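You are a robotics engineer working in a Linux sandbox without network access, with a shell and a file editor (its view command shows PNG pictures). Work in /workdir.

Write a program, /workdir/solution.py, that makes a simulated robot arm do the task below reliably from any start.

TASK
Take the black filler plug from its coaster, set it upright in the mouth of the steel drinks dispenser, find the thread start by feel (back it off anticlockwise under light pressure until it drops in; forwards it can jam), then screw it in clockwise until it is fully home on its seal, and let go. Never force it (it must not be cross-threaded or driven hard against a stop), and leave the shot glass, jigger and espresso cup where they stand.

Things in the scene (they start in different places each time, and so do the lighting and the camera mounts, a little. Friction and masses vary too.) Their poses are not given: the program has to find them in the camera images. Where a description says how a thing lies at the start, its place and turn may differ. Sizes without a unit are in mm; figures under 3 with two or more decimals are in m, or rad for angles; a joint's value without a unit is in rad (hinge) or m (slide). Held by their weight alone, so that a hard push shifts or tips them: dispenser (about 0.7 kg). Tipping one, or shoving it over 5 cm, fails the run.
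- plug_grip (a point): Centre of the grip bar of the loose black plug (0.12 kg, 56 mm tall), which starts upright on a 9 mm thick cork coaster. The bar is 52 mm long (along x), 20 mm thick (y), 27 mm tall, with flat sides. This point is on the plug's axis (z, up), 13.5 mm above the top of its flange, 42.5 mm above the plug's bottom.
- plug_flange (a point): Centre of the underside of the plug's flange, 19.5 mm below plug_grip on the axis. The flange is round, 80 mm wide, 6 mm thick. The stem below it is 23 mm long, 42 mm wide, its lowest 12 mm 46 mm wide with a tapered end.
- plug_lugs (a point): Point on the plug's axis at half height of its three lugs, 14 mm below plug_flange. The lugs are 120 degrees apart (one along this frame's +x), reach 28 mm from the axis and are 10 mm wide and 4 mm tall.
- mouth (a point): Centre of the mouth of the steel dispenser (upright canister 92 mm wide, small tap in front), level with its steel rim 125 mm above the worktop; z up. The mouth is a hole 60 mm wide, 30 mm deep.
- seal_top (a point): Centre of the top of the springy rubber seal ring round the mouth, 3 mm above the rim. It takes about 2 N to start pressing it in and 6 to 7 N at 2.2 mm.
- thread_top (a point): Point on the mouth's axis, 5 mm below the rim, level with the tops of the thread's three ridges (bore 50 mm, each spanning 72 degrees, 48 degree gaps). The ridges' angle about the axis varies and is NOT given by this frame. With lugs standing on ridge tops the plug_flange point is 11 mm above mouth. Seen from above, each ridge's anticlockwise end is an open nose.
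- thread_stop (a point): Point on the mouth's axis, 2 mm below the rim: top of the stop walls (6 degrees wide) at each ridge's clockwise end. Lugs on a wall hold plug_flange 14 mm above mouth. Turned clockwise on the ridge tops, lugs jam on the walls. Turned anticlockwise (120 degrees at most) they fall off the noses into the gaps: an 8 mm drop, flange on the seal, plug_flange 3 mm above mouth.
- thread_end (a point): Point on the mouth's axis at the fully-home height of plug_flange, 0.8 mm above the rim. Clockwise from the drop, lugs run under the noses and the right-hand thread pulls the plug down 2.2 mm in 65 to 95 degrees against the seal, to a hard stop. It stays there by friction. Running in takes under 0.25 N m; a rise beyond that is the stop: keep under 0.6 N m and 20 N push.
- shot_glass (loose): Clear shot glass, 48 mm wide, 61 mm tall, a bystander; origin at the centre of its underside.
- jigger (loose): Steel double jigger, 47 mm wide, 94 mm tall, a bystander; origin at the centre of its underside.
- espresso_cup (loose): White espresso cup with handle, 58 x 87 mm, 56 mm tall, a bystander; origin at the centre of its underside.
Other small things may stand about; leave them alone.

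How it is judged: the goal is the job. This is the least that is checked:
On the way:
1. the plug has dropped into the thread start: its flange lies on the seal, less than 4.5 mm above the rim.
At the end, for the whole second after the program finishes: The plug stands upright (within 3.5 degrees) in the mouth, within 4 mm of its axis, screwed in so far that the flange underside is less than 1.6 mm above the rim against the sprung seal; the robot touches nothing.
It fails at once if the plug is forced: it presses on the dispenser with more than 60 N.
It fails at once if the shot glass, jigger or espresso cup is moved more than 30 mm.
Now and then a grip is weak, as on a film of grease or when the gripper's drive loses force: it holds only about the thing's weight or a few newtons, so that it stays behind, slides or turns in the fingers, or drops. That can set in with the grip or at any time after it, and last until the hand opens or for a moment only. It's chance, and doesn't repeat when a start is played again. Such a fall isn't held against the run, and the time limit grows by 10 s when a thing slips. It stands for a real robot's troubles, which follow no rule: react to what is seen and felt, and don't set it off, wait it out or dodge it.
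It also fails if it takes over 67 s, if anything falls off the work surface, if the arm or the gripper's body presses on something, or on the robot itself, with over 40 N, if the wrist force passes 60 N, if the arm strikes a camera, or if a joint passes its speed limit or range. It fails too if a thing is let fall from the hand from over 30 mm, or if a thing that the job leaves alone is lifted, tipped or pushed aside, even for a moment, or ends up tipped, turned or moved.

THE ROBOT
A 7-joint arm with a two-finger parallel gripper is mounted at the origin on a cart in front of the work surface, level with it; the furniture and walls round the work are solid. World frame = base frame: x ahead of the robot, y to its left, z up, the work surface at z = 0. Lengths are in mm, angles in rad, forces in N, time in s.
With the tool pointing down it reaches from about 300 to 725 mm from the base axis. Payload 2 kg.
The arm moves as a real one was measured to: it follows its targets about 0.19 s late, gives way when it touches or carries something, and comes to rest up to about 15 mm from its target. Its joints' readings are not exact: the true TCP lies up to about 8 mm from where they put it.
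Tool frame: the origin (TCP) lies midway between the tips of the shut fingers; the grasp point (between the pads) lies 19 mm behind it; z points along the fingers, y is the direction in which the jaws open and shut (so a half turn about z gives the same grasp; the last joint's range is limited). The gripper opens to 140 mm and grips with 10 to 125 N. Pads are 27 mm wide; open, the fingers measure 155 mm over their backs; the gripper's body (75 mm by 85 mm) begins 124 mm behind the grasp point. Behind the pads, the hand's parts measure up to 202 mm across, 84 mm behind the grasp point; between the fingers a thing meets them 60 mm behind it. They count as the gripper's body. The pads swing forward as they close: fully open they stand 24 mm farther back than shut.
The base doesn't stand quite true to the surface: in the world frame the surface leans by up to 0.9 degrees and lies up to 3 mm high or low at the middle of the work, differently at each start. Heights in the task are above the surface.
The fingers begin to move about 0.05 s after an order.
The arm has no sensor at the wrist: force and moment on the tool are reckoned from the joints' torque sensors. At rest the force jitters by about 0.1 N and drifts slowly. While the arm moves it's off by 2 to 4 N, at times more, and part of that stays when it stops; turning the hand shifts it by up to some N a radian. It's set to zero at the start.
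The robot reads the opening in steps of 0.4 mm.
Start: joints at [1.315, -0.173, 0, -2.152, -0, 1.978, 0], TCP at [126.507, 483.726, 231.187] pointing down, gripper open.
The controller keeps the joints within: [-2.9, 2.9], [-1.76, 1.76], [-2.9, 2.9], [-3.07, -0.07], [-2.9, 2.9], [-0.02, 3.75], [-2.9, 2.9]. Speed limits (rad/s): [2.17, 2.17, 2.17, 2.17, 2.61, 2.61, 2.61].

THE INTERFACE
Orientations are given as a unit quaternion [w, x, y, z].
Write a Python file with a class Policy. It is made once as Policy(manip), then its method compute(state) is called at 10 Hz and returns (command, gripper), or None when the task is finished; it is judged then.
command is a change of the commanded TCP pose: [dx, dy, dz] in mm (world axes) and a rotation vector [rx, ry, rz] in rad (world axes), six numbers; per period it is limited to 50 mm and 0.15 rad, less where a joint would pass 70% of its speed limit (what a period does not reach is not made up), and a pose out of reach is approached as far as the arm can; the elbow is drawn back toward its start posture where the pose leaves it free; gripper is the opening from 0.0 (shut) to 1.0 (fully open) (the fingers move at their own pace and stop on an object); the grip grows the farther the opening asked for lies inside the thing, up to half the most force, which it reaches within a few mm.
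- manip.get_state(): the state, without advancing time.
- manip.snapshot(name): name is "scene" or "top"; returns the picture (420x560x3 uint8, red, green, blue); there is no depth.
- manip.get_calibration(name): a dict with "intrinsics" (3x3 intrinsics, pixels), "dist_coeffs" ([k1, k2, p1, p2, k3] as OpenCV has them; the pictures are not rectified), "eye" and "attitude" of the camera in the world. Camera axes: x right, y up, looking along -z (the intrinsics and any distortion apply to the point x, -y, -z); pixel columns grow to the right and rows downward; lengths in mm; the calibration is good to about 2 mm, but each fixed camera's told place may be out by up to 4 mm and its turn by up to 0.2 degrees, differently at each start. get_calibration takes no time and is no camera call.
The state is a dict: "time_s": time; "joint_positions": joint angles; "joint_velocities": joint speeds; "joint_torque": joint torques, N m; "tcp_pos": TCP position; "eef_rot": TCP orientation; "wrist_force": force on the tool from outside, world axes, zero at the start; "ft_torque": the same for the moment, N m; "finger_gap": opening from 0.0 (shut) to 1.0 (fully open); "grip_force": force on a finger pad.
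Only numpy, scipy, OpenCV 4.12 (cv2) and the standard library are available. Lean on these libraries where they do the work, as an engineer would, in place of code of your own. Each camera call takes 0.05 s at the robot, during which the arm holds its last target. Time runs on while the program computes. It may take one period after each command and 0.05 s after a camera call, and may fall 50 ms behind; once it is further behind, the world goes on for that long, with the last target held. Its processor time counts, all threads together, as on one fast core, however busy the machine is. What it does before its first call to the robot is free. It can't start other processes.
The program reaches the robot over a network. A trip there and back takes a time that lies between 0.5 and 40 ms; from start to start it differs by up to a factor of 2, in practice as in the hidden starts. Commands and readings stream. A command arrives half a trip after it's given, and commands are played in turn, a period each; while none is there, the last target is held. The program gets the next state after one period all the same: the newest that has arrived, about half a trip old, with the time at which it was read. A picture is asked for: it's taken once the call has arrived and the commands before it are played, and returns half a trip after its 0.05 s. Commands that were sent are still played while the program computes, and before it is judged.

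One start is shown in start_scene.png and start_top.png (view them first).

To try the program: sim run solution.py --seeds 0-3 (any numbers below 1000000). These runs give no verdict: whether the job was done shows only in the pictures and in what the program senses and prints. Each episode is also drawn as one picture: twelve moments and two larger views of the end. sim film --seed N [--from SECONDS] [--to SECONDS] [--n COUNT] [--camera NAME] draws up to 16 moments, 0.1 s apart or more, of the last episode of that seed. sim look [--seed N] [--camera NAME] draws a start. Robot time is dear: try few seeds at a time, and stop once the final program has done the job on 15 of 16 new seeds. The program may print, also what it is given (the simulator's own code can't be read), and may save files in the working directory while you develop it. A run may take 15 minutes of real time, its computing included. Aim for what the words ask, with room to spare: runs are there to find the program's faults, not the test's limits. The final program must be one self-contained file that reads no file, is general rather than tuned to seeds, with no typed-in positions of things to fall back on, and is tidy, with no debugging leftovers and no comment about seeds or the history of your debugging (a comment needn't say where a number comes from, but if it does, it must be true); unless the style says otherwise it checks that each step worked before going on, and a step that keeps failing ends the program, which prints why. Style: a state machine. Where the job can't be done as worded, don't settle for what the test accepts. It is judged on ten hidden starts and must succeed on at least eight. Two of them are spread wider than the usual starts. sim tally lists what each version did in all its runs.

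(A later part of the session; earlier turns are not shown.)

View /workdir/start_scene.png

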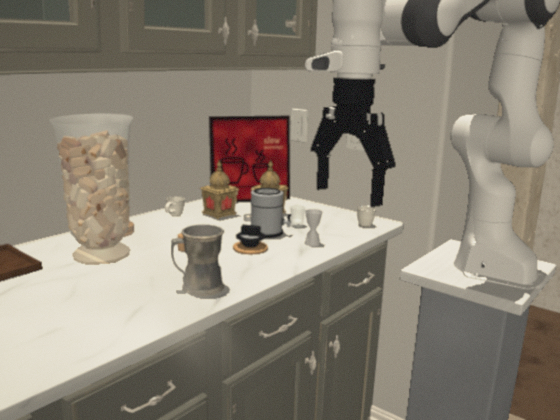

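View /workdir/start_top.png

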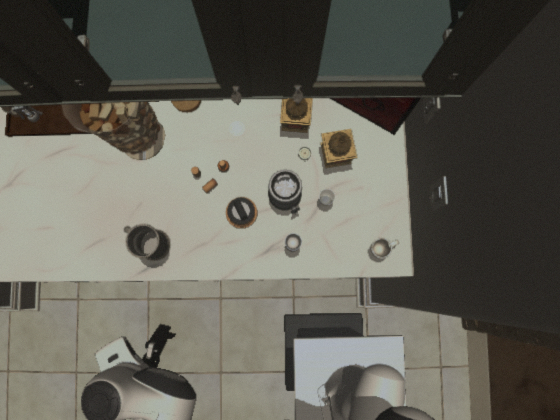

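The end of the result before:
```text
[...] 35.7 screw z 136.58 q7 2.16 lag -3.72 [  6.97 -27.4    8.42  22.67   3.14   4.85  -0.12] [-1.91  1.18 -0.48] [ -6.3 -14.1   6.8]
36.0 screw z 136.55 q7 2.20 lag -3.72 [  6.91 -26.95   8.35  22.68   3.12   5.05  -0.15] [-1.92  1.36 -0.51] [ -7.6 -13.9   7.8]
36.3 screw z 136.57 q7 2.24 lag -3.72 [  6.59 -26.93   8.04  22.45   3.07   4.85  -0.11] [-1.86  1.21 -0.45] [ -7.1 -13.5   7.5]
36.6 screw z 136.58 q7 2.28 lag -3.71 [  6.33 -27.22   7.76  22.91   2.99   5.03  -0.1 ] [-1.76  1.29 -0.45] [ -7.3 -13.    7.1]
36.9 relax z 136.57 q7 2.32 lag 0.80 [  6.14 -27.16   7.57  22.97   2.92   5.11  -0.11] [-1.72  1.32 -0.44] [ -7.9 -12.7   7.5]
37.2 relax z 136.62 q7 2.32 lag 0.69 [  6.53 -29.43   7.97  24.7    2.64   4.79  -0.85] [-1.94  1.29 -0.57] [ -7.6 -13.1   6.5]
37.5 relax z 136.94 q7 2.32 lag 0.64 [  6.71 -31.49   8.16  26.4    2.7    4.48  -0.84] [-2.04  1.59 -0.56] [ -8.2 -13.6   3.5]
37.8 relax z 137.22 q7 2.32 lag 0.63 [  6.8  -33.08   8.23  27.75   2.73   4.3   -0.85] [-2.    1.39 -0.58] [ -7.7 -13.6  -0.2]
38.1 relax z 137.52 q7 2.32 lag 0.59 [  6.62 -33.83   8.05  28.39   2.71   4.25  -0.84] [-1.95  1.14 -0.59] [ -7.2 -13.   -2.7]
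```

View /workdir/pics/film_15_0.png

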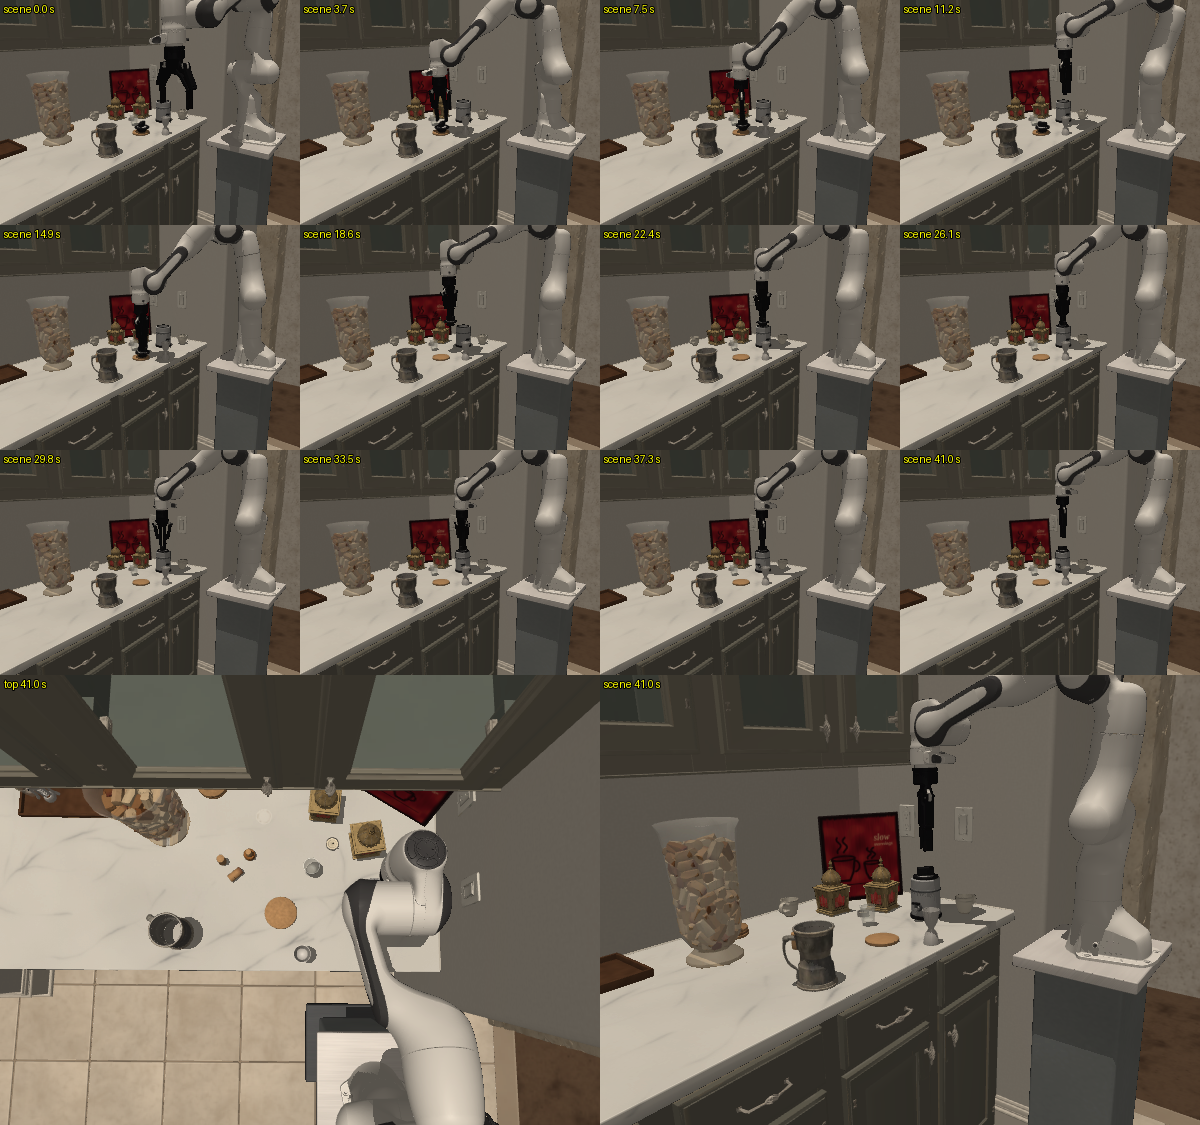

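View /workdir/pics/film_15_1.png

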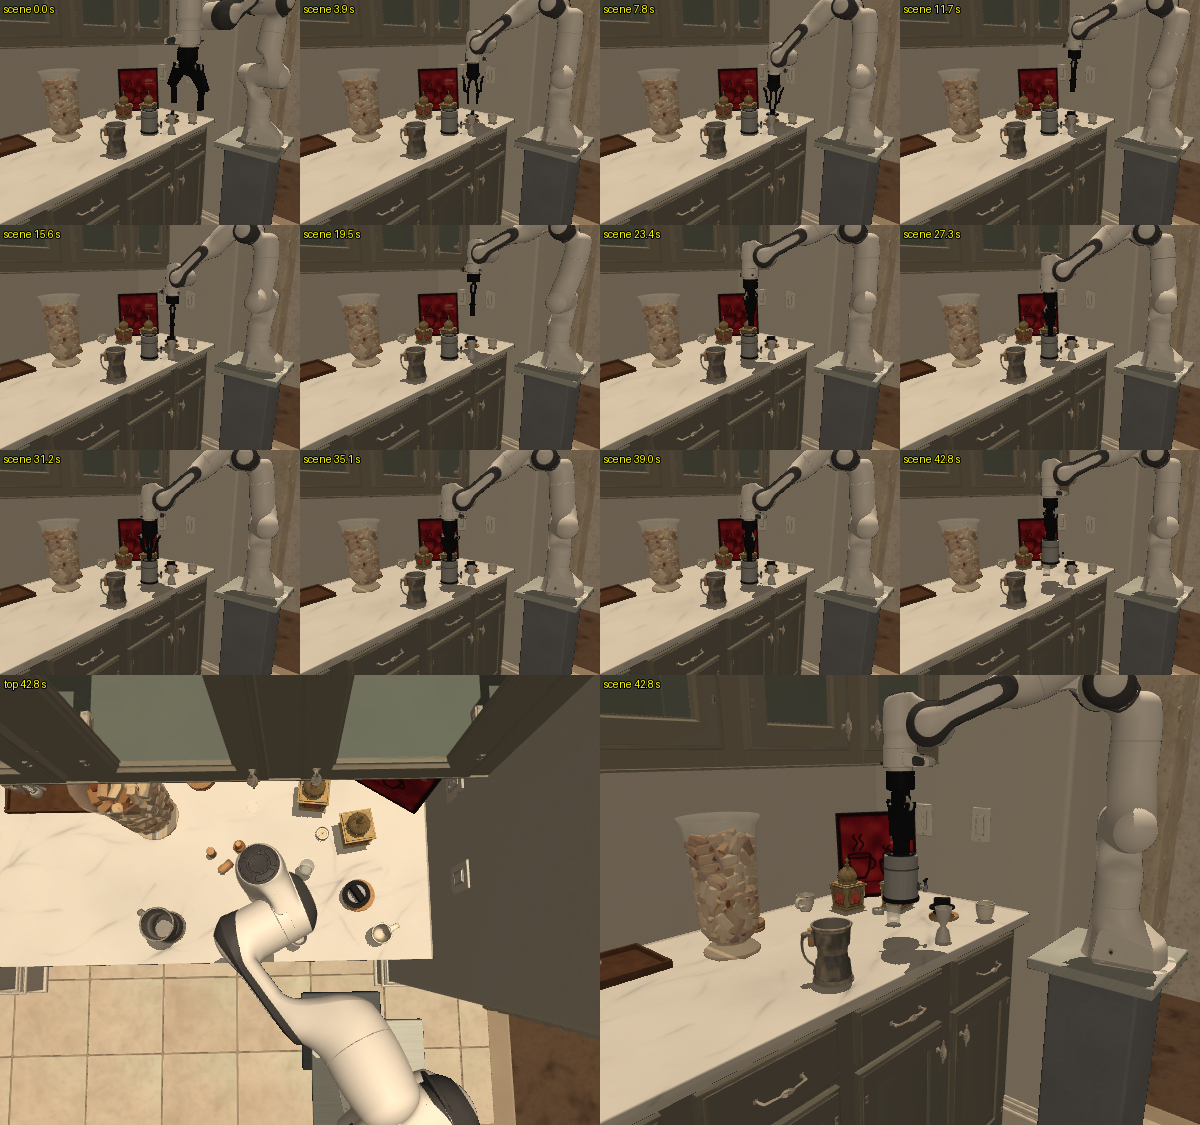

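```bash
cd /workdir; cat > kin.py <<'E'
import numpy as np
from scipy.spatial.transform import Rotation as R
DH=[(0,333,0),(0,0,-1),(0,316,1),(82.5,0,1),(-82.5,384,-1),(0,0,1),(88,0,1)]
def frames(q):
    T=np.eye(4);out=[]
    for (a,d,s),t in zip(DH,q):
        ca,sa=(1,0) if s==0 else (0,s);c,n=np.cos(t),np.sin(t)
        T=T@np.array([[c,-n,0,a],[n*ca,c*ca,-sa,-sa*d],[n*sa,c*sa,ca,ca*d],[0,0,0,1]]);out.append(T)
    return out
def jac(q,p):
    F=frames(q);return np.array([np.r_[np.cross(T[:3,2],p-T[:3,3]),T[:3,2]] for T in F]).T
E
python3 - <<'E'
import pickle,numpy as np,cv2
from kin import *
np.set_printoptions(suppress=True,linewidth=200,precision=3)
L=pickle.load(open('logs/e1.pkl','rb'))
for l in L[::100]:
    T=frames(l['joint_positions'])[-1];print(T[:3,:3].T@(l['tcp_pos']-T[:3,3]),R.from_matrix(T[:3,:3].T@R.from_quat(l['eef_rot'],scalar_first=True).as_matrix()).as_rotvec())
E
```

```text
[  0.     -0.    350.866] [ 0.  0. -0.]
[  0.     -0.    350.866] [0. 0. 0.]
[  0.     -0.    350.866] [0. 0. 0.]
[  0.     -0.    350.866] [0. 0. 0.]
```

```bash
cd /workdir; cat > ident.py <<'E'
import pickle,numpy as np,cv2,sys
from kin import *
np.set_printoptions(suppress=True,linewidth=200,precision=3)
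def fk(q):
    T=frames(q)[-1];return T[:3,3]+T[:3,2]*350.866,R.from_matrix(T[:3,:3])
L=pickle.load(open(sys.argv[1],'rb'))
q0=np.array([1.315,-0.173,0,-2.152,0,1.978,0]);q=q0.copy();Q=[]
p0,_=fk(q0);off=p0-L[0]['tcp_pos']
for l in L:
    rt=R.from_rotvec(l.get('tt',np.zeros(3)))*R.from_euler('xz',[np.pi,l['cy']]);pt=l['cp']+off
    for it in range(4):
        p,r=fk(q);J=jac(q,p);J[:3]/=1000
        Ji=np.linalg.pinv(J);q=q+Ji@np.r_[(pt-p)/1000,(rt*r.inv()).as_rotvec()]
        if it==0: q=q+(np.eye(7)-Ji@J)@(np.array([0,0,-q[2],0,0,0,0]))
    Q.append(q)
Q=np.array(Q);q=np.array([l['joint_positions'] for l in L]);t=np.array([l['time_s'] for l in L])
w=np.array([0,0,.22,.4,.23,.1,.05])
Qf=sum(wi*np.vstack([Q[:1]]*i+[Q[:len(Q)-i]]) for i,wi in enumerate(w))
E=np.degrees(Qf-q);V=np.degrees(np.gradient(q,axis=0)*10)
out=[]
for j in range(7):
    im=np.full((170,1900,3),255,np.uint8);X=t/t[-1]*1900
    for v in(-1,-.5,0,.5,1):cv2.line(im,(0,int(85-v*70)),(1900,int(85-v*70)),(200,)*3)
    for s in range(0,int(t[-1]),2):cv2.putText(im,str(s),(int(s/t[-1]*1900),165),0,.4,(0,0,0))
    for y,c in((E[:,j],(0,0,255)),(np.tanh(V[:,j]/2),(255,0,0)))+(((np.degrees(q[:,j])/10,(0,150,0)),) if j in(2,4) else ()):cv2.polylines(im,[np.c_[X,85-70*y].astype(np.int32)],False,c,1,cv2.LINE_AA)
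    im[-1]=0;out.append(im)
cv2.imwrite('z.png',np.vstack(out))
E
python3 ident.py logs/e1.pkl; cp z.png z1.png;  python3 ident.py logs/1.pkl
```

View /workdir/z1.png

View /workdir/z.png

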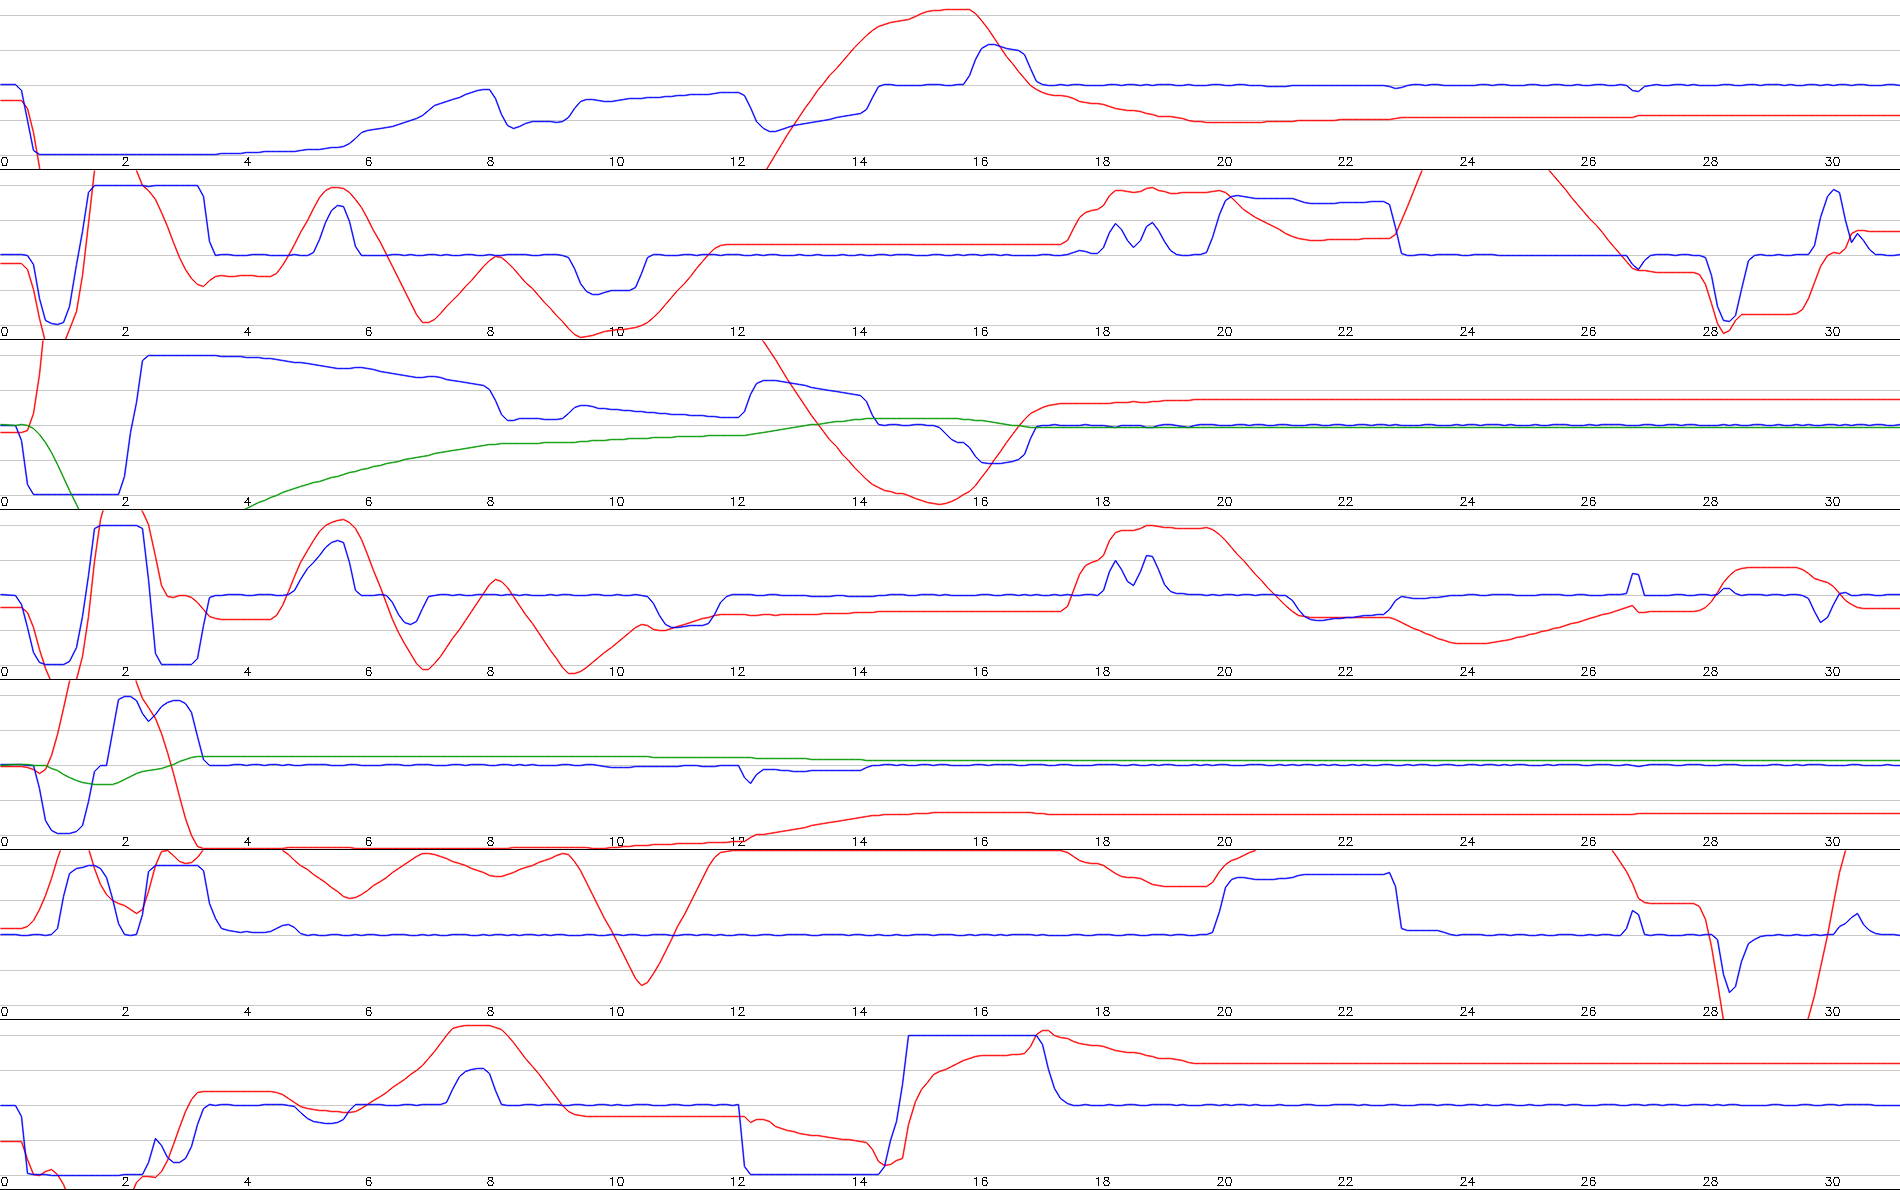

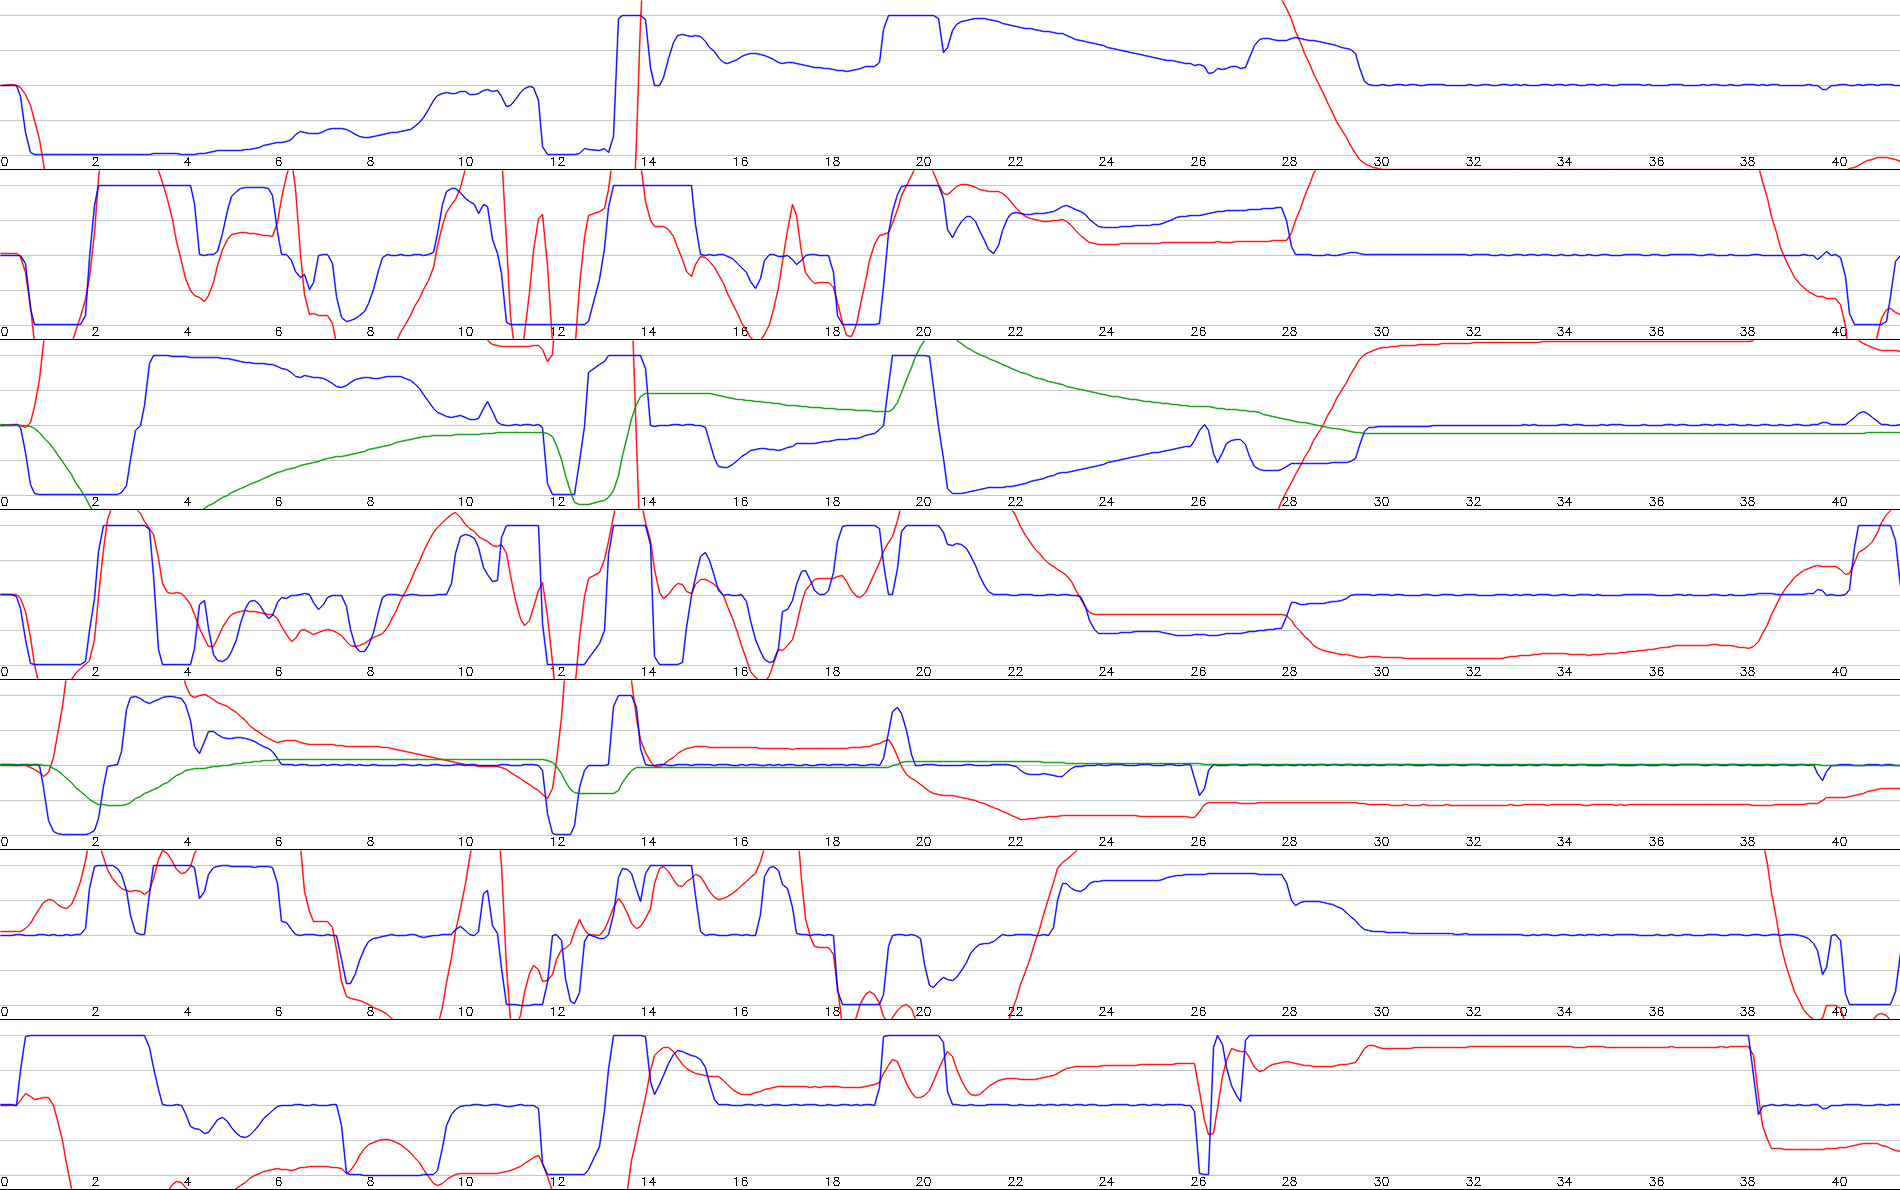

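```bash
cd /workdir; cat > ident2.py <<'E'
import pickle,numpy as np,cv2,sys
from kin import *
np.set_printoptions(suppress=True,linewidth=200,precision=3)
def fk(q):
    T=frames(q)[-1];return T[:3,3]+T[:3,2]*350.866,R.from_matrix(T[:3,:3])
Kq=np.diag([40,30,50,25,35,25,10.]);Kx=np.diag([400,400,400,15,15,15.])
def load(fn,tmax,back=244):
    L=[l for l in pickle.load(open(fn,'rb')) if l['time_s']<tmax]
    p0=np.array([126.507,483.726,231.187]);off=p0-L[0]['tcp_pos']
    P=np.array([l['cp']+off for l in L]);Y=np.array([l['cy'] for l in L]);TT=np.array([l.get('tt',np.zeros(3)) for l in L])
    w=np.array([0,0,.22,.4,.23,.1,.05])
    F=lambda Q:sum(wi*np.concatenate([Q[:1]]*i+[Q[:len(Q)-i]]) for i,wi in enumerate(w))
    P,Y,TT=F(P),F(Y),F(TT);out=[]
    for l,pt,y,tt in zip(L,P,Y,TT):
        q=l['joint_positions'];p,r=fk(q);J=jac(q,p);J[:3]/=1000
        rt=R.from_rotvec(tt)*R.from_euler('xz',[np.pi,y])
        e=np.linalg.pinv(J)@np.r_[(pt-p)/1000,(rt*r.inv()).as_rotvec()]
        Jf=jac(q,p-r.as_matrix()[:,2]*back);Jf[:3]/=1000
        out.append(np.r_[(Kq+Jf.T@Kx@Jf)@e,l['joint_velocities'],l['time_s'],l['joint_torque']])
    return np.array(out)
if __name__=='__main__':
  D=[load('logs/e1.pkl',22.8),load('logs/0.pkl',23),load('logs/1.pkl',27)]
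  out=[]
  for j in range(7):
    im=np.full((500,480,3),255,np.uint8)
    for v in range(-4,5):cv2.line(im,(0,250-v*60),(480,250-v*60),(210,)*3)
    cv2.line(im,(240,0),(240,500),(0,0,0));cv2.line(im,(0,250),(480,250),(0,0,0))
    for d,c in zip(D,[(0,0,255),(0,150,0),(255,0,0)]):
        for r in d[np.abs(d[:,7:14]).max(1)<.25]:cv2.circle(im,(int(240+np.clip(r[7+j]*1600,-235,235)),int(250-r[j]*60)),2,c,-1)
    out.append(im)
  out.append(out[0]*0)
  cv2.imwrite('z.png',np.vstack([np.hstack(out[:4]),np.hstack(out[4:])]))
E
python3 ident2.py
```

View /workdir/z.png

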